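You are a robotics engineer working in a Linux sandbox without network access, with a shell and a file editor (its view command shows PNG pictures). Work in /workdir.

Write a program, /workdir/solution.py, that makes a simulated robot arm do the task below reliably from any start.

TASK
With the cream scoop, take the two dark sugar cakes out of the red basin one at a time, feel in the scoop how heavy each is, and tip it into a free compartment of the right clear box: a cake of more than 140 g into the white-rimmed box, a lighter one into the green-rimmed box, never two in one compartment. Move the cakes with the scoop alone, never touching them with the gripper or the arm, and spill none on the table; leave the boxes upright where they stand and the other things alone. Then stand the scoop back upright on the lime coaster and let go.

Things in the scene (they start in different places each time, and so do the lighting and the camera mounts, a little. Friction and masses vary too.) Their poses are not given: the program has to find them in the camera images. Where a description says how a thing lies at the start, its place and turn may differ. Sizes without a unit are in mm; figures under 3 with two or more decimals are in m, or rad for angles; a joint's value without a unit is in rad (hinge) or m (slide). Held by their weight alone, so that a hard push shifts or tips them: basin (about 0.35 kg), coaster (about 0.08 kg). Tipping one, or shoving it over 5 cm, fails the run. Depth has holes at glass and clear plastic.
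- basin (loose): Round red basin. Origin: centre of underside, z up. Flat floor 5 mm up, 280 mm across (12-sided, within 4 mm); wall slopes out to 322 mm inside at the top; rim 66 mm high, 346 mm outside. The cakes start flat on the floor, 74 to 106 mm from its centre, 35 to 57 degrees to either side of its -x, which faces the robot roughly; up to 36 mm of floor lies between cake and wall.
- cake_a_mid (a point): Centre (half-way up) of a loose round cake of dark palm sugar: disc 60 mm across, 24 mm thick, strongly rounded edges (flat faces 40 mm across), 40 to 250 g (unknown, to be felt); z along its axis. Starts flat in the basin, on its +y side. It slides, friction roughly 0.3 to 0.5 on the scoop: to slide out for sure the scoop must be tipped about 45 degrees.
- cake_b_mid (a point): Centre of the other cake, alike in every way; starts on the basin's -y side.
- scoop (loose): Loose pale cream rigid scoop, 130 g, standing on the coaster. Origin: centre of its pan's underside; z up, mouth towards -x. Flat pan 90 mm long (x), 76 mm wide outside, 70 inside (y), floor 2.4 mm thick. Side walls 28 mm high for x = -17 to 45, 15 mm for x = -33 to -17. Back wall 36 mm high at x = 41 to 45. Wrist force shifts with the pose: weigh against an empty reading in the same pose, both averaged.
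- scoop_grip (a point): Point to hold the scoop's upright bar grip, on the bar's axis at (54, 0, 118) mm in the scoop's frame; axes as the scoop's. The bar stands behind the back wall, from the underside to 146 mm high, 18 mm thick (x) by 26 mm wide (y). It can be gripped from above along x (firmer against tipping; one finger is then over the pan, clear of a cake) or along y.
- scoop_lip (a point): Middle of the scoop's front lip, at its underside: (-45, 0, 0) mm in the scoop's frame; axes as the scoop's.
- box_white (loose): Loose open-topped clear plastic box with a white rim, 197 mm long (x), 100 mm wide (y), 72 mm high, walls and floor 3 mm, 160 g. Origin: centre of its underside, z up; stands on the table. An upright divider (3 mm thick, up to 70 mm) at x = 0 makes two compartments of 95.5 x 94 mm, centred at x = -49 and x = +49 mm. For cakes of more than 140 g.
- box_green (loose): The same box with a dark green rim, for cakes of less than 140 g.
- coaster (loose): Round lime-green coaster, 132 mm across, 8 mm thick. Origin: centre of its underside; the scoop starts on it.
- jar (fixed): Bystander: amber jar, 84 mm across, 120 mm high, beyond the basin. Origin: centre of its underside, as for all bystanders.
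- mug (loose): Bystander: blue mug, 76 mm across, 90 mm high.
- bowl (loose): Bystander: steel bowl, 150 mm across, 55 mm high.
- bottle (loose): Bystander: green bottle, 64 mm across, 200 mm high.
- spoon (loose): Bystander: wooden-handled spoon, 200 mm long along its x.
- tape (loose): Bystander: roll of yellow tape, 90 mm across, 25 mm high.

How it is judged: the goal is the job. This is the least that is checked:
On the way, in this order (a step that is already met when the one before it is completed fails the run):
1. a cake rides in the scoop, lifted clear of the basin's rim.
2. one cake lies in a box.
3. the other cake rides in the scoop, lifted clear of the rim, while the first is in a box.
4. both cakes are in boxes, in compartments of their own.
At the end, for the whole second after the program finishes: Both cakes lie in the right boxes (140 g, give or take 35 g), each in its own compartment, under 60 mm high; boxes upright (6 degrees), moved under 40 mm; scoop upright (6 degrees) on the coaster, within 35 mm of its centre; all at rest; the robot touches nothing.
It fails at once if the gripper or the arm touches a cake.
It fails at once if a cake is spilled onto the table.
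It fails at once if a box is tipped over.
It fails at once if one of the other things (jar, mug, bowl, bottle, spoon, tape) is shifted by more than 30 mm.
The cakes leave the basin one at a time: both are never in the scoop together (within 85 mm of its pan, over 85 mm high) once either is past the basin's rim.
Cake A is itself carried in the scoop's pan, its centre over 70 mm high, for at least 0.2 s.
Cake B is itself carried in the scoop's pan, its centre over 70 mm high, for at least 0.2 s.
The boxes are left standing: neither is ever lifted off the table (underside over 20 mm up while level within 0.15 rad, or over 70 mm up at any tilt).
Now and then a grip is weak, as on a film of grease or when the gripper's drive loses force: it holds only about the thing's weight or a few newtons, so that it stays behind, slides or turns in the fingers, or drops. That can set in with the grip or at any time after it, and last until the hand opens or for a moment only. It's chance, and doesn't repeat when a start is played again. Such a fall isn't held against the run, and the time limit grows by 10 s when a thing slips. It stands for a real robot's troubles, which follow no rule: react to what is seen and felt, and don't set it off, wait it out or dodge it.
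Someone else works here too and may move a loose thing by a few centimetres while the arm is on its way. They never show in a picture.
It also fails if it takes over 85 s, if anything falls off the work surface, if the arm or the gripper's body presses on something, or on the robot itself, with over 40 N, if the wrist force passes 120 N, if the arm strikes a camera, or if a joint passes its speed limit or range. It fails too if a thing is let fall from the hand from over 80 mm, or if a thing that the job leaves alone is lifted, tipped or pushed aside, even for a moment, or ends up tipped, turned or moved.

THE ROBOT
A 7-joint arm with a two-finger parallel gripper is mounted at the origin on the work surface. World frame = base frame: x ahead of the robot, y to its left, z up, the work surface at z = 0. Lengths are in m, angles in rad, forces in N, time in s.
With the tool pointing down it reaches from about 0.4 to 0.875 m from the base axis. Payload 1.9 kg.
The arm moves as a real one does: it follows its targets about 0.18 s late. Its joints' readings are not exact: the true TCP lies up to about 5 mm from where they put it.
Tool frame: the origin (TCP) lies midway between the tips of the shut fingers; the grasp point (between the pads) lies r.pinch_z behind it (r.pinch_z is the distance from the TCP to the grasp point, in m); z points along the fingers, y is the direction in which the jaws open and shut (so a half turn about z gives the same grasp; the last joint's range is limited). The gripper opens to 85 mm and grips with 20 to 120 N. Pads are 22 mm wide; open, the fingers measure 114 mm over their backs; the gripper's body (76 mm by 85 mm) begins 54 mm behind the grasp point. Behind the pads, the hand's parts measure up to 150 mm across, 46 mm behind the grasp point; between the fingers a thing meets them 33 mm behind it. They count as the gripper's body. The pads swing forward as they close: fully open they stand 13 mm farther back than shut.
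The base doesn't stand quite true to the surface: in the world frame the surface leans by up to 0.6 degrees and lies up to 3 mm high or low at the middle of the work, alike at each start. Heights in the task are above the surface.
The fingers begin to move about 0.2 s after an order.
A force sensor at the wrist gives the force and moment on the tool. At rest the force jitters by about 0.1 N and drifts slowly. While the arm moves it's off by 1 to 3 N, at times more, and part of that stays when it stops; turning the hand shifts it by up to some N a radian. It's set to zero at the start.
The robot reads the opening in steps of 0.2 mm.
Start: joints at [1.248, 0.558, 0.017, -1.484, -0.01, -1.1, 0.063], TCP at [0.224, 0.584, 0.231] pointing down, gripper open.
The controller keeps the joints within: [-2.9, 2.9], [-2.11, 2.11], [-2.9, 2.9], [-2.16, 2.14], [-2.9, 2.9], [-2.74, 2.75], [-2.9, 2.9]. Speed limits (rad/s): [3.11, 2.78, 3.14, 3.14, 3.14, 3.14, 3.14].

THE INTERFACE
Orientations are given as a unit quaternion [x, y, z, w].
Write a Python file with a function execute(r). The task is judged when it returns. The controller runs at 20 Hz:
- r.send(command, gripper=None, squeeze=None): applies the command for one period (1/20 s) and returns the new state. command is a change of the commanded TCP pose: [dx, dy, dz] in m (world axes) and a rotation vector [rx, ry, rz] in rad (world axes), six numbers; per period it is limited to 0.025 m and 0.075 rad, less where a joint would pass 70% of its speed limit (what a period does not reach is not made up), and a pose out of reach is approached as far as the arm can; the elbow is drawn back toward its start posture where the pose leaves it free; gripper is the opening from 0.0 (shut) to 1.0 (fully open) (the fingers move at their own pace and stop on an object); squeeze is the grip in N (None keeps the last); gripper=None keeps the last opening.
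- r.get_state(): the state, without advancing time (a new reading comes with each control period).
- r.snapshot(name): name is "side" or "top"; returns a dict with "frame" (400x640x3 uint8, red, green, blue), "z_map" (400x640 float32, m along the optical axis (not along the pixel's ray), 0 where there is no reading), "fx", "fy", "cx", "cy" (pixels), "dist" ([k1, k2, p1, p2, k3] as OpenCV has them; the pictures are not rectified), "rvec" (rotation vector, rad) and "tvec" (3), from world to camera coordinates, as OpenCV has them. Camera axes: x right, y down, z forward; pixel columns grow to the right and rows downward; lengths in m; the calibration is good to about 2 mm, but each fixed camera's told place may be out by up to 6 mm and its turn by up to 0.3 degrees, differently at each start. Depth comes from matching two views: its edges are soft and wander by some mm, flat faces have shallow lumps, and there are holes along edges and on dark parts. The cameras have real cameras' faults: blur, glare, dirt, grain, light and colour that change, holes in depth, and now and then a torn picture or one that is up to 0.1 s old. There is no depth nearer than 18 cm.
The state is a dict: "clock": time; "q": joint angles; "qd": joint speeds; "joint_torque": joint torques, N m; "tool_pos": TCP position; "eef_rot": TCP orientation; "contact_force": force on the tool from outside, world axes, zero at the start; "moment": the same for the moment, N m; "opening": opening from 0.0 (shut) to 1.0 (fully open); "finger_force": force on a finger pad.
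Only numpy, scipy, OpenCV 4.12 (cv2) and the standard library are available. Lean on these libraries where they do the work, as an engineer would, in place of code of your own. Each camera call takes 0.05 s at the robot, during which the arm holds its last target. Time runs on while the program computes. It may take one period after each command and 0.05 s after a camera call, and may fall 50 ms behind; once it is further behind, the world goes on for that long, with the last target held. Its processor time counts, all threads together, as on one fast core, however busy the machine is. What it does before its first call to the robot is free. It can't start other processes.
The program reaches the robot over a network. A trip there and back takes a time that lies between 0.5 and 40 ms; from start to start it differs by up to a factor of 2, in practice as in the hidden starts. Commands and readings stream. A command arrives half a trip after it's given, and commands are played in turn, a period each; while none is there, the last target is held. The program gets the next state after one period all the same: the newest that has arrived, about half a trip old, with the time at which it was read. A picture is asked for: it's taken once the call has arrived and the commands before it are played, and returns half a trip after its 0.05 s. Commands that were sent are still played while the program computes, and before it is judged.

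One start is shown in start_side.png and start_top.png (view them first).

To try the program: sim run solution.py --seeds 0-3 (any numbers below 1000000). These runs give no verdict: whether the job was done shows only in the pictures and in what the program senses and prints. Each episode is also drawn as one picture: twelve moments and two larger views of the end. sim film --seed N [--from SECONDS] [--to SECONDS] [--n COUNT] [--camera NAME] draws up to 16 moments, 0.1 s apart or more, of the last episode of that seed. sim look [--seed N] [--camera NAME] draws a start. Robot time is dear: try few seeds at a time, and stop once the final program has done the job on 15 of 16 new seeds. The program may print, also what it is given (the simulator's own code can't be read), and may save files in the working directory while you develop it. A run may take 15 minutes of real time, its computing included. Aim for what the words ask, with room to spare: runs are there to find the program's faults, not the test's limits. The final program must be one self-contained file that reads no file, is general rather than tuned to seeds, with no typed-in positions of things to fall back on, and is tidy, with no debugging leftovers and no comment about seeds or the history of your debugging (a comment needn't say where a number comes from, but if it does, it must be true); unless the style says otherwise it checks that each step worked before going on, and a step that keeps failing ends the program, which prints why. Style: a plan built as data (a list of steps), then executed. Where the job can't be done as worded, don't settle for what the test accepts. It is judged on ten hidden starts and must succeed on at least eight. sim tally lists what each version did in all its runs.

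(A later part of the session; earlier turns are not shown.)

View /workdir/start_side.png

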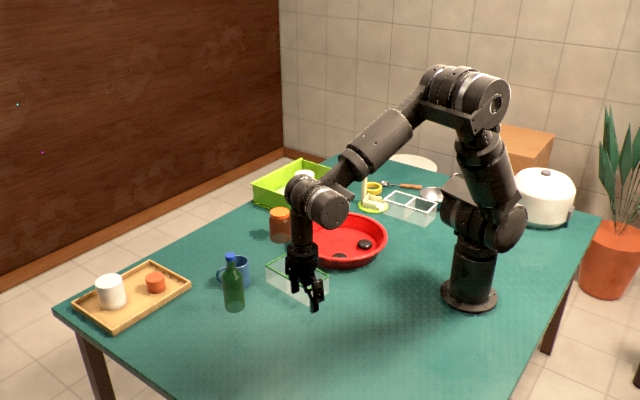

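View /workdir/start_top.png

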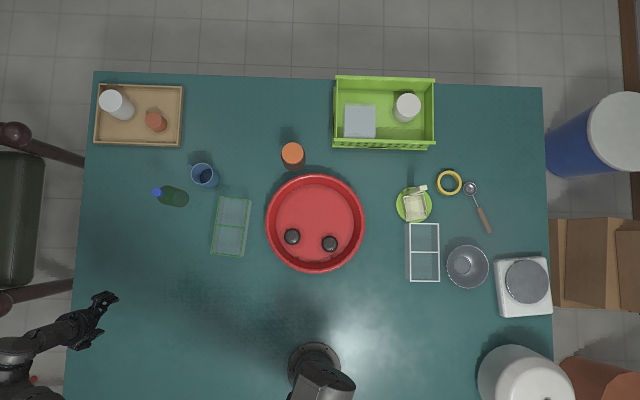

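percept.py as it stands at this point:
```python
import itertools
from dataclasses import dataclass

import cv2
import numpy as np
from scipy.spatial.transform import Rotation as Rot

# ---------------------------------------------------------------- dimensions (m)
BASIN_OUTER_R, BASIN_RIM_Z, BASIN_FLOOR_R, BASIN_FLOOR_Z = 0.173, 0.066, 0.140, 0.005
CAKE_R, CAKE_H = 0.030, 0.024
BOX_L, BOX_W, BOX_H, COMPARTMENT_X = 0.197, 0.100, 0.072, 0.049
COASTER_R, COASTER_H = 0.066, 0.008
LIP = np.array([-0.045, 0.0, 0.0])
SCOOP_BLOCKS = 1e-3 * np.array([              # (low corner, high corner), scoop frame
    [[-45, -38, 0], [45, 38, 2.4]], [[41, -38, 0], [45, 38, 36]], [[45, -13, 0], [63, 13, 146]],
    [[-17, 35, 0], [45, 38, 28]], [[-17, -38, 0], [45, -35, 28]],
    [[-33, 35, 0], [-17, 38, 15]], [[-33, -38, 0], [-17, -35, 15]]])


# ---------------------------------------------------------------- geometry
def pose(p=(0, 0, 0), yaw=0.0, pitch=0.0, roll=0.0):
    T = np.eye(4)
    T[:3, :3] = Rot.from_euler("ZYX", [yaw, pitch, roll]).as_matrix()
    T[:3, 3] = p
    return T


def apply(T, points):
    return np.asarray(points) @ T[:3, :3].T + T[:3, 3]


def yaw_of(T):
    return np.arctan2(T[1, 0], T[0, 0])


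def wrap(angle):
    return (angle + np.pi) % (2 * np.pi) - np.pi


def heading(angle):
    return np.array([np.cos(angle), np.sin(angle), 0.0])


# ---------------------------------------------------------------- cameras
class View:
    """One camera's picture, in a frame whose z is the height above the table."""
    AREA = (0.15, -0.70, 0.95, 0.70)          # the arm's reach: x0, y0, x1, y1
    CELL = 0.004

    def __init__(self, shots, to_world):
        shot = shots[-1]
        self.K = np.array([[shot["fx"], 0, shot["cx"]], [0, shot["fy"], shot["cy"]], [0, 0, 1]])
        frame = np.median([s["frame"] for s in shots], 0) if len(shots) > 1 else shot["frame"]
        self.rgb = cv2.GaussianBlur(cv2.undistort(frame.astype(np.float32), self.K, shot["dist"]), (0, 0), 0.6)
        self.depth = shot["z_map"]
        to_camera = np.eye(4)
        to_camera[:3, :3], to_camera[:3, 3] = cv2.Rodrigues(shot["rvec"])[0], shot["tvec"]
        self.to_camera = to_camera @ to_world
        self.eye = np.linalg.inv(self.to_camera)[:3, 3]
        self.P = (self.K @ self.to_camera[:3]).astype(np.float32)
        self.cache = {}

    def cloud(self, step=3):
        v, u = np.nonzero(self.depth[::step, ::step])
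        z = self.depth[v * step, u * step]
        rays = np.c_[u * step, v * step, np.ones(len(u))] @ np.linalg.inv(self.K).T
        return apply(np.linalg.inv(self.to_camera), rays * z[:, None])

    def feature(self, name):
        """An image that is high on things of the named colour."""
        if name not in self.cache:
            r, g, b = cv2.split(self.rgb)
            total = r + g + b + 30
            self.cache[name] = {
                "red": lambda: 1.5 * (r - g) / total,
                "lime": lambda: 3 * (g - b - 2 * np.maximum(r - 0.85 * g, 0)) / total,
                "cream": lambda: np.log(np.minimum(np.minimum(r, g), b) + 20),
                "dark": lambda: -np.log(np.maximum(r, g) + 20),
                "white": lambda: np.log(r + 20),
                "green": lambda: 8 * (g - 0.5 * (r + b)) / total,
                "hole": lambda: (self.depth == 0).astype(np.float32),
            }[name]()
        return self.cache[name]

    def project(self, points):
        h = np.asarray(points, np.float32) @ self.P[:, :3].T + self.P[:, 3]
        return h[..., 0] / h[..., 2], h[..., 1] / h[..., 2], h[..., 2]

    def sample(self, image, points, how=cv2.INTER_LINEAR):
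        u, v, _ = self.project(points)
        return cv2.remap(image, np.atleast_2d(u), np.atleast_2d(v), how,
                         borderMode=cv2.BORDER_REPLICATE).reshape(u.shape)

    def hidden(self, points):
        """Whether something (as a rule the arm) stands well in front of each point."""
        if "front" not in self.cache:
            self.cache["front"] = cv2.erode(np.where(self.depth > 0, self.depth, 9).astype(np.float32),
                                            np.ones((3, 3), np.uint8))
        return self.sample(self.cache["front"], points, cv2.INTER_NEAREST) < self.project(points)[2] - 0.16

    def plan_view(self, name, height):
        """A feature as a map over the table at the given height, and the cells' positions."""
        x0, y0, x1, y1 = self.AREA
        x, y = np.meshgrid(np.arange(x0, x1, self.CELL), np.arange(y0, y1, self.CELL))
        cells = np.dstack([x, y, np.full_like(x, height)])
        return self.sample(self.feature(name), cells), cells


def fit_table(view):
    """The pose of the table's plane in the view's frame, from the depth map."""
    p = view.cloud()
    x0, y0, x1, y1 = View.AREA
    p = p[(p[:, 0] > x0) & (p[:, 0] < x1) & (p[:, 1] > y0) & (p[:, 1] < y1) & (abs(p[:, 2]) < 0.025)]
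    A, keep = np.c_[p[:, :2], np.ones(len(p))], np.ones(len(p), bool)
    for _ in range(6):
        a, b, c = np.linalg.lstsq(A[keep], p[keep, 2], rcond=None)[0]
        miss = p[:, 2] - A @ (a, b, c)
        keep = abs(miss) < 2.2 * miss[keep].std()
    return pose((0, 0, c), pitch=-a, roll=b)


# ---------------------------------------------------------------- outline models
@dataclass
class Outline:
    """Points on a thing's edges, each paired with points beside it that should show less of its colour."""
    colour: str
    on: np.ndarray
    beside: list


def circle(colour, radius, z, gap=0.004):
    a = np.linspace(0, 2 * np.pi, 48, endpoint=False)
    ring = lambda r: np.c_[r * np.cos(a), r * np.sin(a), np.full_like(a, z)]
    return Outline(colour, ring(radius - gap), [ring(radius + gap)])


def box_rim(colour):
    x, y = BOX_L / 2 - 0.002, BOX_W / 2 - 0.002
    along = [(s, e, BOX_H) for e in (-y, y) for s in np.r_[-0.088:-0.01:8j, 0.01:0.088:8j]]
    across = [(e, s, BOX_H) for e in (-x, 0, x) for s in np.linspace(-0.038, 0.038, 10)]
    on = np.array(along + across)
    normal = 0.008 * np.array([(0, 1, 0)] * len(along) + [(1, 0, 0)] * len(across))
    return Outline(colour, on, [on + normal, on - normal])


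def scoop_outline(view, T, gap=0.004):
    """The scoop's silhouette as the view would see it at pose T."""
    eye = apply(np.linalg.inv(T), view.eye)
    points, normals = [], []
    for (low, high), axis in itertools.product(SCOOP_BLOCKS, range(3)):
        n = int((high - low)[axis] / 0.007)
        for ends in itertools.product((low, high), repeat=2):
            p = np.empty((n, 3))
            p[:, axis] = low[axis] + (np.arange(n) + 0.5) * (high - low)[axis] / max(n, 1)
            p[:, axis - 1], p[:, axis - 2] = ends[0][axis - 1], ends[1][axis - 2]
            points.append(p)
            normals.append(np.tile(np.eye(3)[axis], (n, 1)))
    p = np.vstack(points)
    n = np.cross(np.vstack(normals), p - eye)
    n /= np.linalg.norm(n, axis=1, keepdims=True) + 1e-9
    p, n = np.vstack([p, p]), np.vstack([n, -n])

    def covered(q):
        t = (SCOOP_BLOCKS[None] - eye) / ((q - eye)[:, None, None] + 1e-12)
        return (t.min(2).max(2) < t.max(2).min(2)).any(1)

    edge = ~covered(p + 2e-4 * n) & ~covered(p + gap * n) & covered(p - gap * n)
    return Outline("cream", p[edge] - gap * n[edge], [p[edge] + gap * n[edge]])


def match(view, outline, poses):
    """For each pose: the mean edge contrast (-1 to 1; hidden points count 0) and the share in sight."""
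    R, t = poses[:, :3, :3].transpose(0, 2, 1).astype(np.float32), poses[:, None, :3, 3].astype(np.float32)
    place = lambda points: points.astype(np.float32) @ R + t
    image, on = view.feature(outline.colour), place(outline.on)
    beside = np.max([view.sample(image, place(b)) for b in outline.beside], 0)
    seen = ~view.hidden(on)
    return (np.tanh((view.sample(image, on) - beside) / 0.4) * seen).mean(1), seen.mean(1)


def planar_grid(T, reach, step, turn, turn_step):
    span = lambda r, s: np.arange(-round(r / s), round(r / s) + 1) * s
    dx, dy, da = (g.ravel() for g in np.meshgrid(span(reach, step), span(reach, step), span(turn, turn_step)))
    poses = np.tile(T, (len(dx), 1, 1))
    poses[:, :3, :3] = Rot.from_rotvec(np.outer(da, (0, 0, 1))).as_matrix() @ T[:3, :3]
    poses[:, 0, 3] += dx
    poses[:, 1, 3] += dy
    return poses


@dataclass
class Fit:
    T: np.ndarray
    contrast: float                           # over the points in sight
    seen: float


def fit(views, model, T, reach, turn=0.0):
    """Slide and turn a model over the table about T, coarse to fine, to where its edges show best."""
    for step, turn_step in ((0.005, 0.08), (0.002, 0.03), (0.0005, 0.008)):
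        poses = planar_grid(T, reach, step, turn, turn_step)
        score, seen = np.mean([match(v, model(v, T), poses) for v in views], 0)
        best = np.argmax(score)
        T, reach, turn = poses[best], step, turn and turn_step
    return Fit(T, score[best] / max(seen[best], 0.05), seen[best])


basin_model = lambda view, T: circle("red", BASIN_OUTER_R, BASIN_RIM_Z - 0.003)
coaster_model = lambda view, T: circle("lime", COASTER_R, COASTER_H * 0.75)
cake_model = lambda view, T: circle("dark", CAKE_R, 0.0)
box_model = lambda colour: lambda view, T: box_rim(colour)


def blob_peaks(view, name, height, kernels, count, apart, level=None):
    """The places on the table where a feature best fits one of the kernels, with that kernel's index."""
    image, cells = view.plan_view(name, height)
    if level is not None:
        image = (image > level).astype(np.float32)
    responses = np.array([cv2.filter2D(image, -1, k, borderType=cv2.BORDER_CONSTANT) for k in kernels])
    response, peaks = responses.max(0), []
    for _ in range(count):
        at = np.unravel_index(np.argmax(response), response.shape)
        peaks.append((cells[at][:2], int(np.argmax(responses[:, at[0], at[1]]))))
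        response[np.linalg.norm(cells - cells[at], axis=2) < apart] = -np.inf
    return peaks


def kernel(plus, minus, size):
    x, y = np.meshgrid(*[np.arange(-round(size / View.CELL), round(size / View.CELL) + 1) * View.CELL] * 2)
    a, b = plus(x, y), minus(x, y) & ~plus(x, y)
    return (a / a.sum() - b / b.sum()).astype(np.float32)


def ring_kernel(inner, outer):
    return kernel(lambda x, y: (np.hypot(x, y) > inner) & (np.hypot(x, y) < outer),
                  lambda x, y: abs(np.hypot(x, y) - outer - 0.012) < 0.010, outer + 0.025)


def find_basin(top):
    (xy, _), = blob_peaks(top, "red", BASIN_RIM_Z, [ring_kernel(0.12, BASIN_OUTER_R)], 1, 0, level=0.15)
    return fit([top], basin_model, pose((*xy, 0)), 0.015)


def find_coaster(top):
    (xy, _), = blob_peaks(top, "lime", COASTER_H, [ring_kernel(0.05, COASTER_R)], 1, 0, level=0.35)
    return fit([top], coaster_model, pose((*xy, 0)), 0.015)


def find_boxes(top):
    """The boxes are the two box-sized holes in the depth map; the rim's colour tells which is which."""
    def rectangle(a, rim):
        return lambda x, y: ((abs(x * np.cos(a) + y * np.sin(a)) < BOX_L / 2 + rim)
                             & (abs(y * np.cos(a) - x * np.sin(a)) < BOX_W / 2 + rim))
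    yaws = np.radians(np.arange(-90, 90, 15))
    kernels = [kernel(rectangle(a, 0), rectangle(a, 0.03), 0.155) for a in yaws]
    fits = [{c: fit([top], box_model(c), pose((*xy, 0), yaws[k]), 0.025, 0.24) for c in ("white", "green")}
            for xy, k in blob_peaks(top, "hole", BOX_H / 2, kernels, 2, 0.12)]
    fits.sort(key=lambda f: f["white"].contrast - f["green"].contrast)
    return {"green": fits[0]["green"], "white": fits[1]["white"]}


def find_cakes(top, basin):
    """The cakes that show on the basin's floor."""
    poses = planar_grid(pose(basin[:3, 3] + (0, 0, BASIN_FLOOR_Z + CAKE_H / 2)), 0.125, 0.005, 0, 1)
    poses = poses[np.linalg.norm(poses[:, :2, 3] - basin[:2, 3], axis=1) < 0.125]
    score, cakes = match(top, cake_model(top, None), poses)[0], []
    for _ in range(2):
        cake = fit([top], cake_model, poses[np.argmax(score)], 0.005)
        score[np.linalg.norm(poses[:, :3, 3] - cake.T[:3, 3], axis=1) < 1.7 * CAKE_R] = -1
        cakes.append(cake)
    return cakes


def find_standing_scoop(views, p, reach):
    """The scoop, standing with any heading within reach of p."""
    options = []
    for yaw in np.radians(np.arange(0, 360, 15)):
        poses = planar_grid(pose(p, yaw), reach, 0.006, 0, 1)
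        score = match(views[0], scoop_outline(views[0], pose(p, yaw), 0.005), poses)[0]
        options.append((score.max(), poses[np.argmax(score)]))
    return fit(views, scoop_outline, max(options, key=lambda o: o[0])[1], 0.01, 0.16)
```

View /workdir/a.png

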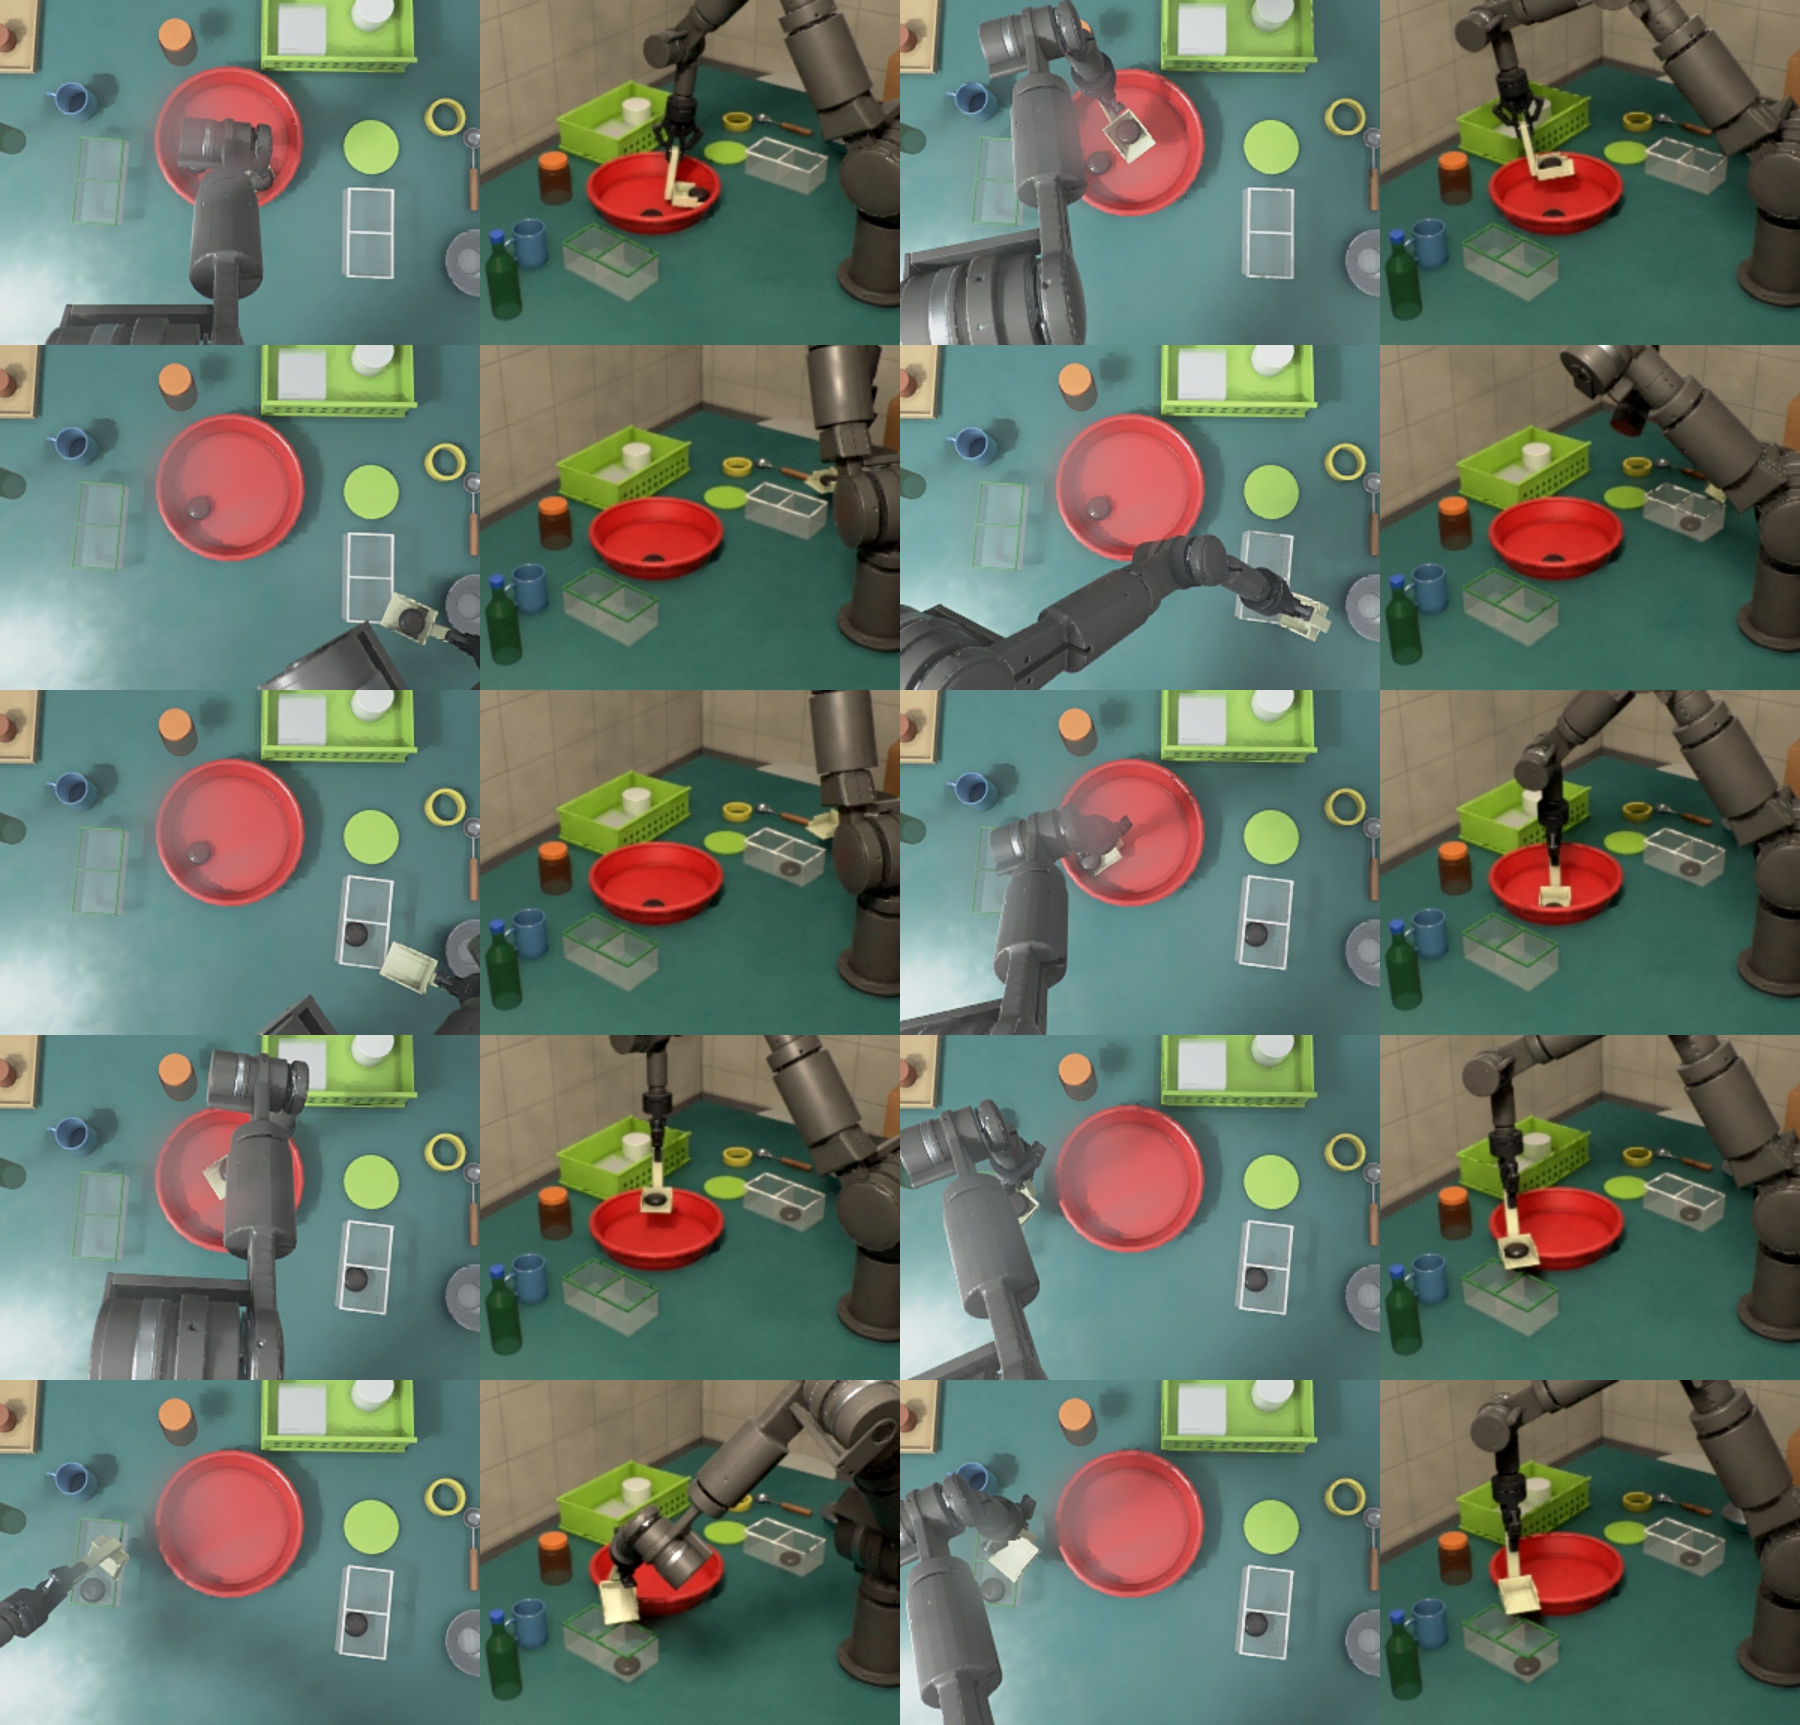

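```bash
cd /workdir; cat > ctrl.py <<'E'


# ---------------------------------------------------------------- the arm
PERIOD = 0.05
AT_LIP = pose(LIP)
GRIP_POINT = np.array([0.054, 0.0, 0.120])    # on the bar's axis, scoop frame
BAR_OPENING = 0.018 / 0.085
SQUEEZE = 100.0


class StepFailed(Exception):
    """A step did not have its effect; it may be tried again."""


class GripLost(Exception):
    """The scoop has moved in the fingers, or left them."""


def up(height):
    return pose((0, 0, height))


def bearing(p):
    return np.arctan2(p[1], p[0])


class Arm:
    """Moves the scoop's lip (or where it would be if the scoop were held) to poses in the table frame."""

    def __init__(self, robot, table):
        self.robot, self.table = robot, table
        self.state = robot.get_state()
        self.target = self.tool()
        hand = np.eye(4)                      # fingers down the bar, jaws along the scoop's x
        hand[:3, :3], hand[:3, 3] = [[0, 1, 0], [1, 0, 0], [0, 0, -1]], GRIP_POINT - (0, 0, robot.pinch_z)
        self.ideal_hold = np.linalg.inv(hand) @ AT_LIP
        self.hold = self.ideal_hold           # the lip in the tool frame
        self.holding = False

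    def tool(self):
        T = pose(self.state["tool_pos"])
        T[:3, :3] = Rot.from_quat(self.state["eef_rot"]).as_matrix()
        return T

    def lip(self, commanded=False):
        return np.linalg.inv(self.table) @ (self.target if commanded else self.tool()) @ self.hold

    def scoop(self):
        return self.lip() @ np.linalg.inv(AT_LIP)

    def wrench(self):
        return np.r_[self.state["contact_force"], self.state["moment"]]

    def step(self, lip=None, **fingers):
        goal = self.target if lip is None else self.table @ lip @ np.linalg.inv(self.hold)
        turn = Rot.from_matrix(goal[:3, :3] @ self.target[:3, :3].T).as_rotvec()
        self.state = self.robot.send(np.r_[goal[:3, 3] - self.target[:3, 3], turn], **fingers)
        self.target = goal
        if self.holding and not self.grips_bar():
            raise GripLost("the fingers no longer press on the bar's faces")

    def grips_bar(self):
        return abs(self.state["opening"] - BAR_OPENING) < 0.045 and self.state["finger_force"] > 0.3 * SQUEEZE

    def wait(self, seconds, **fingers):
        """Holds the target; returns the mean wrench meanwhile."""
        readings = []
        for _ in range(round(seconds / PERIOD)):
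            self.step(**fingers)
            readings.append(self.wrench())
        return np.mean(readings, 0)

    def move(self, goal, speed=0.4, turn_speed=1.2, until=None):
        """A straight move with ramped speed; True if until() ended it early."""
        def coordinates(T):
            yaw, pitch, roll = Rot.from_matrix(T[:3, :3]).as_euler("ZYX")
            middle = bearing(T[:3, 3]) - np.pi / 2          # of the last joint's range
            return np.r_[T[:3, 3], middle + wrap(yaw - middle), pitch, roll]

        a, b = coordinates(self.lip(commanded=True)), coordinates(goal)
        cruise = max(np.linalg.norm((b - a)[:3]) / speed, np.linalg.norm((b - a)[3:]) / turn_speed,
                     abs(b[3] - a[3] - bearing(b) + bearing(a)) / 1.5)
        ramp = np.clip(cruise, 0.1, 0.3)
        count = int(np.ceil((cruise + ramp) / PERIOD))
        t = (np.arange(count) + 0.5) / count * (cruise + ramp)
        progress = np.cumsum(np.minimum(ramp, np.minimum(t, t[::-1])))
        for share in progress / progress[-1]:
            c = a + share * (b - a)
            self.step(pose(c[:3], *c[3:]))
            if until and until():
                return True
        return False

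    def reach(self, goal, **pace):
        """Moves and comes to rest at the goal, making up for anything that the controller cut short."""
        for _ in range(3):
            self.move(goal, **pace)
            self.wait(0.35)
            for _ in range(6):
                miss = np.linalg.inv(self.target) @ self.tool()
                if np.linalg.norm(miss[:3, 3]) < 0.004 and Rot.from_matrix(miss[:3, :3]).magnitude() < 0.015:
                    return
                self.step()
            self.target = self.tool()
        raise StepFailed("the arm does not reach its goal")

    def lower(self, goal, speed, force):
        """Moves towards the goal until something pushes back; True if it did."""
        free = self.wait(0.1)[2]
        touched = lambda: self.wrench()[2] - free > force
        if self.move(goal, speed, until=touched):
            self.target = self.tool()
            return True
        self.wait(0.25)
        return touched()

    def close(self):
        self.wait(0.95, gripper=0.0, squeeze=SQUEEZE)
        self.holding = self.grips_bar()

    def open(self):
        self.holding = False
        self.wait(0.7, gripper=1.0)


# ---------------------------------------------------------------- the job
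HEAVY_KG = 0.140
CARRY_Z = 0.125                               # of the lip: the whole scoop clears boxes, basin and mug
CARRY_PITCH = np.radians(11)                  # mouth up
DIG_PITCH = np.radians(-8)                    # mouth down, so that only the lip meets the floor
LOADED = dict(speed=0.3, turn_speed=1.1)
MIN_CONTRAST = 0.2


def distance(A, B):
    return np.linalg.norm(A[:2, 3] - B[:2, 3])


@dataclass
class Run:
    """The lip's straight way across the basin's floor."""
    start: np.ndarray
    yaw: float
    length: float

    def at(self, s, z, pitch):
        return pose(self.start - s * heading(self.yaw) + (0, 0, z), self.yaw, pitch)


def plan_run(basin, cake, others):
    """A way through the cake to the wall: square to it, as far as the wrist and the other cake allow."""
    centre, offset = basin[:3, 3], (cake - basin)[:3, 3] * (1, 1, 0)
    radial = bearing(-offset)
    middle = bearing(centre) - np.pi / 2
    options = []
    for yaw in middle + np.radians(np.arange(-156, 157, 3)):
        forward, left = -heading(yaw), heading(yaw - np.pi / 2)
        aside = offset @ left
        if offset @ forward < 0 or abs(aside) > 0.06:
            continue
        half_chord = np.sqrt((BASIN_FLOOR_R - 0.0005) ** 2 - (abs(aside) + 0.038) ** 2)
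        first = max(0.118 - half_chord, min(offset @ forward - 0.1, -0.012))
        run = Run(centre + aside * left + first * forward, yaw, half_chord - first)
        gaps = [np.hypot(*np.maximum(0, (abs(q @ left) - 0.038, -0.108 - q @ forward))) - CAKE_R
                for q in (other[:3, 3] - run.start for other in others)]
        options.append((abs(wrap(yaw - radial)) + 60 * max(0, 0.008 - min(gaps, default=1)), run))
    if not options:
        raise StepFailed("the scoop cannot get behind the cake")
    return min(options, key=lambda o: o[0])[1]


class Job:
    def __init__(self, robot):
        self.robot = robot
        self.frames = {}                      # camera -> the table frame in its idea of the world
        self.arm = None
        self.filled = []                      # (box colour, compartment's side)

    # ---- seeing
    def look(self, camera, shots=1):
        pictures = [self.robot.snapshot(camera) for _ in range(shots)]
        if camera not in self.frames:
            self.frames[camera] = fit_table(View(pictures[-1:], np.eye(4)))
        return View(pictures, self.frames[camera])

    def both(self):
        return [self.look("top"), self.look("side")]

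    def follow(self, name, model, T, views, turn=0.0):
        """A thing's pose now: the old one, unless it shows clearly better somewhere near."""
        found = fit(views, model, T, 0.06, turn)
        stay = fit(views, model, T, 0.0)
        print(f"DBG follow {name} d={distance(found.T, T)*1e3:.1f} dyaw={np.degrees(yaw_of(found.T)-yaw_of(T)):.1f} c={found.contrast:.2f} seen={found.seen:.2f} stay={stay.contrast:.2f}/{stay.seen:.2f}")
        if found.contrast > MIN_CONTRAST and found.score > 1.15 * stay.score + 0.02:
            return found.T
        return T

    def see_basin(self, top):
        basin = self.follow("basin", basin_model, self.basin, [top])
        for cake in self.cakes:
            cake[:3, 3] += (basin - self.basin)[:3, 3]
        self.basin = basin

    def check_hold(self, views):
        """Raises GripLost if the scoop has slid or swung between the pads."""
        S = self.arm.scoop()
        slips = np.array(list(itertools.product(np.arange(-0.008, 0.009, 0.004), np.arange(-0.045, 0.011, 0.003),
                                                np.radians(np.arange(-24, 25, 2)))))
        poses = np.tile(np.eye(4), (len(slips), 1, 1))
        poses[:, :3, :3] = Rot.from_rotvec(np.outer(slips[:, 2], (1, 0, 0))).as_matrix()
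        poses[:, 1:3, 3] = slips[:, :2]
        poses = S @ pose(GRIP_POINT) @ poses @ pose(-GRIP_POINT)
        score = sum(match(v, scoop_outline(v, S), poses)[0] for v in views)
        firm = (abs(slips[:, 1]) < 0.0065) & (abs(slips[:, 2]) < np.radians(4.5))
        best = np.argmax(score)
        print(f"DBG hold dy={slips[best,0]*1e3:.0f} dz={slips[best,1]*1e3:.0f} roll={np.degrees(slips[best,2]):.0f} score={score[best]:.2f} firm={score[firm].max():.2f}")
        if score[best] > 1.2 * score[firm].max() + 0.03:
            self.arm.hold = self.arm.hold @ np.linalg.inv(self.arm.lip()) @ poses[best] @ AT_LIP
            raise GripLost("the scoop has slid in the fingers")

    # ---- steps
    def survey(self):
        top, side = self.look("top", 3), self.look("side", 3)
        basin, coaster, boxes = find_basin(top), find_coaster(top), find_boxes(top)
        cakes = find_cakes(top, basin.T)
        scoop = find_standing_scoop([top], coaster.T[:3, 3] + (0, 0, COASTER_H), 0.036)
        things = {"basin": basin, "coaster": coaster, "scoop": scoop, **{f"{c} box": b for c, b in boxes.items()}}
        print("DBG", {k: (np.round(f.T[:2, 3], 3).tolist(), round(np.degrees(yaw_of(f.T))), round(float(f.contrast), 2)) for k, f in {**things, **dict(enumerate(cakes))}.items()})
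        unseen = [name for name, f in things.items() if f.contrast < MIN_CONTRAST] + ["cakes"] * (len(cakes) < 2)
        if unseen:
            raise StepFailed(f"cannot make out the {', '.join(unseen)}")
        self.basin, self.coaster, self.scoop = basin.T, coaster.T, scoop.T
        self.rest_yaw = yaw_of(scoop.T)
        self.boxes = {colour: box.T for colour, box in boxes.items()}
        self.cakes = sorted((cake.T for cake in cakes), key=lambda T: -T[1, 3])
        marks = [(scoop_outline(side, scoop.T), scoop.T)] + [(box_rim(c), T) for c, T in self.boxes.items()]
        shifts = planar_grid(np.eye(4), 0.024, 0.001, 0, 1)
        score = sum(weight * match(side, outline, shifts @ T)[0] for weight, (outline, T) in zip((3, 1, 1), marks))
        self.frames["side"] = self.frames["side"] @ shifts[np.argmax(score)]
        self.arm = Arm(self.robot, self.frames["top"])

    def grasp(self):
        arm = self.arm
        arm.hold = arm.ideal_hold
        for _ in range(4):
            goal = self.scoop @ AT_LIP
            arm.reach(up(0.075) @ goal, speed=0.5)
            before, self.scoop = self.scoop, self.follow("scoop", scoop_outline, self.scoop, self.both(), 0.32)
            if distance(before, self.scoop) > 0.005:
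                continue
            self.scoop = before
            if arm.lower(goal, 0.12, 8.0):
                arm.move(up(0.075) @ goal)
                raise StepFailed("the hand met something on its way down to the grip")
            self.scoop = self.follow("scoop", scoop_outline, self.scoop, self.both(), 0.32)
            if distance(before, self.scoop) <= 0.005:
                break
            arm.move(up(0.075) @ goal)
        else:
            raise StepFailed("the scoop does not stay in one place")
        arm.close()
        if not arm.holding:
            arm.open()
            arm.move(up(0.075) @ goal)
            raise StepFailed("the fingers did not close firmly on the bar")
        arm.move(up(0.03) @ goal, speed=0.1)
        arm.move(pose((*goal[:2, 3], CARRY_Z), yaw_of(goal)), speed=0.25)

    def calibrate(self):
        """Turns the scoop in sight of the top camera, to tell that camera's error from the bar's place in the pads."""
        arm = self.arm
        arm.reach(pose((*self.scoop[:2, 3], CARRY_Z), bearing(self.scoop[:3, 3]) - np.radians(75)) @ AT_LIP)
        views = self.both()
        self.check_hold(views)
        expected = arm.scoop()
        top, side = (fit([v], scoop_outline, expected, 0.02, 0.04) for v in views)
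        if top.score < MIN_CONTRAST:
            raise GripLost("the scoop does not show in the hand")
        across = self.scoop[:2, 1]            # along here the pads took the bar where the camera put it
        A = np.vstack([np.c_[np.eye(2), expected[:2, 1]], np.r_[across, 1], 0.15 * np.eye(3)])
        *error, offset = np.linalg.lstsq(A, np.r_[(top.T - expected)[:2, 3], np.zeros(4)], rcond=None)[0]
        print(f"DBG cal err={np.round(np.array(error)*1e3,1)} off={offset*1e3:.1f} top={top.contrast:.2f}/{top.seen:.2f} side={side.contrast:.2f}/{side.seen:.2f} {np.round((side.T-top.T)[:2,3]*1e3,1)}")
        arm.table = arm.table @ pose((-error[0], -error[1], 0))
        arm.hold = arm.hold @ pose((0, offset, 0))
        if side.score > 2 * MIN_CONTRAST:
            self.frames["side"] = self.frames["side"] @ pose((side.T - top.T)[:3, 3])
        self.see_basin(views[0])

    def aim(self):
        """Stands over the basin, lined up on the next cake, and takes the empty reading there."""
        for _ in range(4):
            self.run = plan_run(self.basin, self.cakes[0], self.cakes[1:])
            self.weighing_pose = self.run.at(0.05, CARRY_Z, CARRY_PITCH)
            self.arm.reach(self.weighing_pose)
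            views, before = self.both(), self.cakes[0].copy()
            self.check_hold(views)
            self.see_basin(views[0])
            self.cakes[0] = self.follow("cake", cake_model, self.cakes[0], views[:1])
            if distance(before, self.cakes[0]) < 0.012:
                self.run = plan_run(self.basin, self.cakes[0], self.cakes[1:])
                self.empty = self.arm.wait(0.7)
                return
        raise StepFailed("the cake does not stay in one place")

    def dig(self):
        """Lands the lip on the floor while moving (the joints stick when still), and slides it under the cake."""
        arm, run = self.arm, self.run
        z = BASIN_FLOOR_Z + 0.008
        arm.move(run.at(0, CARRY_Z - 0.04, DIG_PITCH), speed=0.25)
        free = arm.wrench()
        if arm.move(run.at(0, z, DIG_PITCH), speed=0.12, until=lambda: arm.wrench()[2] - free[2] > 5):
            arm.move(self.weighing_pose)
            raise StepFailed("the scoop met something above the basin's floor")
        arm.wait(0.2)
        free = arm.wait(0.2)
        s, landed = 0.0, False
        while s < run.length:
            force = (arm.wrench() - free)[:3]
            if landed:
                z += 1e-5 * (force[2] - 4.5)
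            elif force[2] > 1.5 and s > 0.008:
                landed, z = True, arm.lip()[2, 3] - 0.0003
            else:
                z -= 0.009 * PERIOD
            s = min(run.length, s + (0.055 if landed else 0.04) * PERIOD)
            arm.step(run.at(s, z, DIG_PITCH))
            print(f"TRC {s*1e3:.0f} {z*1e3:.1f} {arm.lip()[2,3]*1e3:.2f} F {-force@heading(run.yaw):.1f} {force[2]:.1f} M {(arm.wrench()-free)[3:]@heading(run.yaw):.2f} {-(arm.wrench()-free)[3:]@heading(run.yaw+np.pi/2):.2f}")
            if force[2] > 30 or np.linalg.norm(force[:2]) > 10 or (not landed and s > 0.085):
                arm.move(run.at(s - 0.02, 0.04, DIG_PITCH), speed=0.1)
                arm.move(self.weighing_pose)
                raise StepFailed("the lip does not slide along the floor")
        arm.wait(0.2)
        arm.move(run.at(s + 0.003, z + 0.027, CARRY_PITCH), speed=0.05, turn_speed=0.5)

    def weigh(self):
        self.arm.reach(self.weighing_pose, speed=0.15)
        views = self.both()
        self.check_hold(views)
        self.see_basin(views[0])
        change = self.arm.wait(0.7) - self.empty
        self.mass = -change[2] / 9.81
        lean = -change[3:] @ heading(yaw_of(self.weighing_pose) + np.pi / 2)
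        print(f"DBG weigh {self.mass*1e3:.0f} g lean={lean:.3f} lever={lean/-change[2]:.3f} {np.round(change,3)}")
        if self.mass < 0.015 or lean < 0.015:
            raise StepFailed("the scoop came up empty")

    def tipping_frame(self, colour, side):
        """At the compartment's centre, turned across the arm so that the tipped wrist stays within reach."""
        p = apply(self.boxes[colour], (side * COMPARTMENT_X, 0, 0))
        return pose(p, bearing(p) - np.radians(np.interp(np.hypot(*p[:2]), (0.43, 0.55), (100, 72))))

    def tip(self):
        arm, colour = self.arm, "white" if self.mass > HEAVY_KG else "green"
        free_sides = [side for side in (-1, 1) if (colour, side) not in self.filled]
        side = max(free_sides, key=lambda s: np.linalg.norm(self.tipping_frame(colour, s)[:2, 3]))
        over = lambda z, degrees: self.tipping_frame(colour, side) @ pose((0.028, 0, z), pitch=np.radians(degrees))
        for _ in range(4):
            hover = over(CARRY_Z, np.degrees(CARRY_PITCH))
            arm.reach(hover, **LOADED)
            views, before = self.both(), self.boxes[colour]
            self.check_hold(views)
            self.boxes[colour] = self.follow(colour, box_model(colour), before, views, 0.24)
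            if distance(before, self.boxes[colour]) < 0.008:
                break
        else:
            raise StepFailed("the box does not stay in one place")
        full = arm.wait(0.25)
        arm.move(over(BOX_H + 0.012, -12), speed=0.1, turn_speed=0.6)
        arm.move(over(BOX_H + 0.008, -31), turn_speed=0.2)
        arm.move(over(BOX_H + 0.008, -46), turn_speed=0.6)
        arm.wait(0.35)
        arm.reach(hover, speed=0.1, turn_speed=0.9)
        change = arm.wait(0.25) - full
        lean = change[3:] @ heading(yaw_of(hover) + np.pi / 2)
        print(f"DBG tipped {change[2]/9.81*1e3:.0f} g lean={lean:.3f}")
        if lean < 0.04 * 9.81 * self.mass:
            raise StepFailed("the cake stayed in the scoop")
        print(f"a cake of {self.mass * 1e3:.0f} g went into the {colour}-rimmed box")
        self.filled.append((colour, side))
        self.cakes.pop(0)

    def put_back(self):
        arm = self.arm
        rest = lambda: pose(self.coaster[:3, 3] + (0, 0, COASTER_H), self.rest_yaw) @ pose((-0.005, 0, 0)) @ AT_LIP
        for _ in range(4):
            arm.reach(up(CARRY_Z - COASTER_H) @ rest())
            views, before = self.both(), self.coaster
            self.check_hold(views)
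            self.coaster = self.follow("coaster", coaster_model, before, views)
            if distance(before, self.coaster) < 0.008:
                break
        arm.move(up(0.012) @ rest(), speed=0.15)
        arm.wait(0.15)
        if not arm.lower(up(-0.01) @ rest(), 0.015, 2.5):
            raise StepFailed("the scoop did not meet the coaster")
        self.scoop = arm.scoop()
        arm.open()
        arm.move(up(0.12) @ arm.lip(commanded=True), speed=0.25)

    def inspect(self):
        self.arm.reach(pose(self.basin[:3, 3] + (0, 0.12, 0.15), 0.5))
        top = self.look("top", 3)
        self.look("side")

    def recover(self):
        for _ in range(6):
            self.arm.holding = False
            self.arm.wait(0.3)
            self.both()
        raise SystemExit


@dataclass
class Step:
    action: str
    back: int = 0                             # how many steps to go back when this one fails


PLAN = [Step("survey"), Step("grasp"), Step("calibrate"),
        *[Step("aim"), Step("dig", back=1), Step("weigh", back=2), Step("tip")] * 2,
        Step("put_back"), Step("inspect")]


def execute(r):
    job, failures, at = Job(r), [0] * len(PLAN), 0
    while at < len(PLAN):
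        step = PLAN[at]
        print(f"DBG {r.get_state()['clock']:.1f} {step.action}")
        try:
            getattr(job, step.action)()
            at += 1
        except GripLost as why:
            print(f"{r.get_state()['clock']:.1f} {step.action}: {why}")
            try: job.recover()
            except SystemExit: return
        except StepFailed as why:
            print(f"{step.action}: {why}")
            failures[at] += 1
            if failures[at] == 3:
                print(f"giving up: {step.action} keeps failing")
                return
            at -= step.back
E
python3 - <<'E'
s=open('percept.py').read()
s=s.replace("""    seen: float

""","""    seen: float

    @property
    def score(self):
        return self.contrast * self.seen

""",1)
s=s.replace("T, reach, turn = poses[best], step, turn and turn_step","T, reach, turn = poses[best], reach and step, turn and turn_step")
s=s.replace("""        cakes.append(cake)
    return cakes""","""        if cake.score > 0.2:
            cakes.append(cake)
    return cakes""")
open('percept.py','w').write(s)
E
cat > wrap.py <<'E'


import pickle as _pk, builtins as _b, time as _t
_inner = execute
class _R:
    def __init__(s, r): s.r=r; s.pinch_z=r.pinch_z; s.log=[]; s.shots=[]; s.txt=[]
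    def get_state(s): return s.r.get_state()
    def send(s,*a,**k):
        st=s.r.send(*a,**k); s.log.append(st); return st
    def snapshot(s,n):
        p=s.r.snapshot(n); s.shots.append((n,s.r.get_state(),p)); return p
def execute(r):
    w=_R(r)
    def pr(*a):
        t=' '.join(map(str,a)); w.txt.append(t)
        if not t.startswith('TRC'): _b.print(t.replace('DBG ',''))
    globals()['print']=pr
    try: _inner(w)
    finally:
        n=f'data/r{int(_t.time()*100)%100000000}.pkl'; _b.print(n); _pk.dump((w.log,w.shots,w.txt),open(n,'wb'))
E
cat percept.py ctrl.py wrap.py > dev.py; sim run dev.py --seeds 1-3
```

```text
seed 1: ran (61.78 s, 1.4 s of it while the program computed)
  peaks (forces smoothed over 0.04 s; joint_speed as a share of its limit): {'wrist_N': 27.48, 'joint_speed': 0.4}
  printed:
    0.0 survey
    {'basin': ([0.576, 0.05], 0, 0.76), 'coaster': ([0.606, -0.284], 0, 0.6), 'scoop': ([0.595, -0.287], -5, 0.75), 'green box': ([0.463, 0.401], -3, 0.64), 'white box': ([0.397, -0.294], 0, 0.76), 0: ([0.545, -0.041], 0, 0.84), 1: ([0.491, 0.086], 0, 0.82)}
    0.8 grasp
    follow scoop d=2.1 dyaw=0.5 c=0.69 seen=0.70 stay=0.69/0.70
    follow scoop d=1.6 dyaw=-0.8 c=0.70 seen=0.66 stay=0.69/0.65
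    7.5 calibrate
    hold dy=-4 dz=-3 roll=-4 score=0.94 firm=0.94
    cal err=[-5.1  6.3] off=-5.8 top=0.73/0.49 side=0.75/1.00 [2. 0.]
    follow basin d=0.0 dyaw=0.0 c=0.75 seen=0.90 stay=0.75/0.90
    9.8 aim
    hold dy=-4 dz=3 roll=0 score=0.75 firm=0.75
    follow basin d=2.0 dyaw=0.0 c=0.72 seen=0.77 stay=0.75/0.73
    follow cake d=2.1 dyaw=0.0 c=0.67 seen=0.56 stay=0.67/0.52
    12.5 dig
    18.7 weigh
    hold dy=-4 dz=3 roll=0 score=0.72 firm=0.72
    follow basin d=5.5 dyaw=0.0 c=0.75 seen=0.75 stay=0.63/0.73
    weigh 176 g lean=0.209 lever=0.121 [-0.027  0.022 -1.731 -0.084 -0.192  0.004]
    21.2 tip
    hold dy=-4 dz=0 roll=2 score=1.13 firm=1.13
    follow white d=2.0 dyaw=0.5 c=0.22 seen=0.85 stay=0.19/0.85
    tipped 163 g lean=0.182
    a cake of 176 g went into the white-rimmed box
    29.9 aim
    hold dy=8 dz=3 roll=-4 score=1.22 firm=1.22
    follow basin d=1.1 dyaw=0.0 c=0.76 seen=0.71 stay=0.76/0.69
    follow cake d=1.6 dyaw=0.0 c=0.89 seen=1.00 stay=0.88/1.00
    34.0 dig
    40.2 weigh
    hold dy=8 dz=0 roll=-4 score=1.18 firm=1.18
    follow basin d=5.0 dyaw=0.0 c=0.75 seen=0.90 stay=0.62/0.90
    weigh 77 g lean=0.115 lever=0.152 [-0.026 -0.045 -0.753  0.109 -0.035 -0.003]
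    42.7 tip
    hold dy=0 dz=6 roll=-2 score=1.22 firm=1.22
    follow green d=1.4 dyaw=0.0 c=0.57 seen=0.59 stay=0.53/0.58
    tipped 106 g lean=0.123
    a cake of 77 g went into the green-rimmed box
    51.8 put_back
    hold dy=8 dz=-3 roll=-6 score=1.07 firm=1.04
    follow coaster d=3.4 dyaw=0.0 c=0.53 seen=0.79 stay=0.51/0.78
    58.4 inspect
    data/r21676876.pkl
seed 2: ran (60.56 s, 1.39 s of it while the program computed)
  peaks (forces smoothed over 0.04 s; joint_speed as a share of its limit): {'wrist_N': 19.83, 'joint_speed': 0.44}
  printed:
    0.0 survey
    {'basin': ([0.52, -0.012], 0, 0.79), 'coaster': ([0.563, -0.347], 0, 0.59), 'scoop': ([0.551, -0.348], 11, 0.78), 'green box': ([0.461, 0.311], -7, 0.67), 'white box': ([0.386, -0.285], -5, 0.79), 0: ([0.45, -0.063], 0, 0.9), 1: ([0.466, 0.075], 0, 0.69)}
    0.7 grasp
    follow scoop d=2.2 dyaw=0.5 c=0.65 seen=0.70 stay=0.64/0.70
    follow scoop d=4.9 dyaw=4.9 c=0.65 seen=0.62 stay=0.61/0.60
    7.5 calibrate
    hold dy=-8 dz=-3 roll=4 score=0.95 firm=0.95
    cal err=[0.  1.1] off=-1.1 top=0.73/0.55 side=0.52/1.00 [-3.  2.]
    follow basin d=0.7 dyaw=0.0 c=0.78 seen=0.77 stay=0.78/0.77
    10.2 aim
    hold dy=4 dz=0 roll=-2 score=1.06 firm=1.06
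    follow basin d=0.7 dyaw=0.0 c=0.78 seen=0.50 stay=0.77/0.50
    follow cake d=0.5 dyaw=0.0 c=0.68 seen=1.00 stay=0.67/1.00
    12.6 dig
    18.7 weigh
    hold dy=8 dz=3 roll=-4 score=0.98 firm=0.98
    follow basin d=1.5 dyaw=0.0 c=0.78 seen=0.48 stay=0.76/0.48
    weigh 59 g lean=0.039 lever=0.066 [-0.181  0.105 -0.582 -0.033 -0.021 -0.003]
    21.1 tip
    hold dy=8 dz=3 roll=-4 score=0.73 firm=0.73
    follow green d=1.8 dyaw=0.0 c=0.54 seen=0.65 stay=0.50/0.65
    tipped 44 g lean=0.042
    a cake of 59 g went into the green-rimmed box
    29.3 aim
    hold dy=0 dz=6 roll=0 score=1.45 firm=1.45
    follow basin d=2.8 dyaw=0.0 c=0.81 seen=0.60 stay=0.75/0.60
    follow cake d=2.2 dyaw=0.0 c=0.89 seen=1.00 stay=0.85/1.00
    32.1 dig
    38.3 weigh
    hold dy=0 dz=6 roll=0 score=1.43 firm=1.43
    follow basin d=5.6 dyaw=0.0 c=0.77 seen=0.75 stay=0.53/0.75
    weigh 214 g lean=0.200 lever=0.095 [-3.600e-02 -3.600e-02 -2.097e+00  1.100e-01 -1.680e-01 -2.000e-03]
    40.8 tip
    hold dy=0 dz=0 roll=0 score=0.88 firm=0.88
    follow white d=2.2 dyaw=0.5 c=0.44 seen=0.85 stay=0.35/0.84
    tipped 235 g lean=0.207
    a cake of 214 g went into the white-rimmed box
    50.4 put_back
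    hold dy=4 dz=3 roll=-2 score=1.30 firm=1.30
    follow coaster d=3.2 dyaw=0.0 c=0.53 seen=0.92 stay=0.52/0.89
    57.1 inspect
    data/r21676142.pkl
seed 3: ran (10.12 s, 0.78 s of it while the program computed)
  peaks (forces smoothed over 0.04 s; joint_speed as a share of its limit): {'wrist_N': 14.41, 'joint_speed': 0.42}
  printed:
    0.0 survey
    {'basin': ([0.577, 0.007], 0, 0.78), 'coaster': ([0.583, -0.291], 0, 0.56), 'scoop': ([0.571, -0.286], 5, 0.69), 'green box': ([0.469, 0.387], -2, 0.66), 'white box': ([0.42, -0.334], 2, 0.76), 0: ([0.532, 0.093], 0, 0.86), 1: ([0.488, -0.043], 0, 0.85)}
    0.7 grasp
    follow scoop d=2.5 dyaw=-3.6 c=0.54 seen=0.56 stay=0.55/0.53
    follow scoop d=1.8 dyaw=-5.0 c=0.54 seen=0.50 stay=0.53/0.50
    6.2 grasp: the fingers no longer press on the bar's faces
    data/r21671049.pkl
seed 1 drawn, picture: /workdir/pics/film_11_1.png
seed 2 drawn, picture: /workdir/pics/film_11_2.png
seed 3 drawn, picture: /workdir/pics/film_11_3.png
3 run
```

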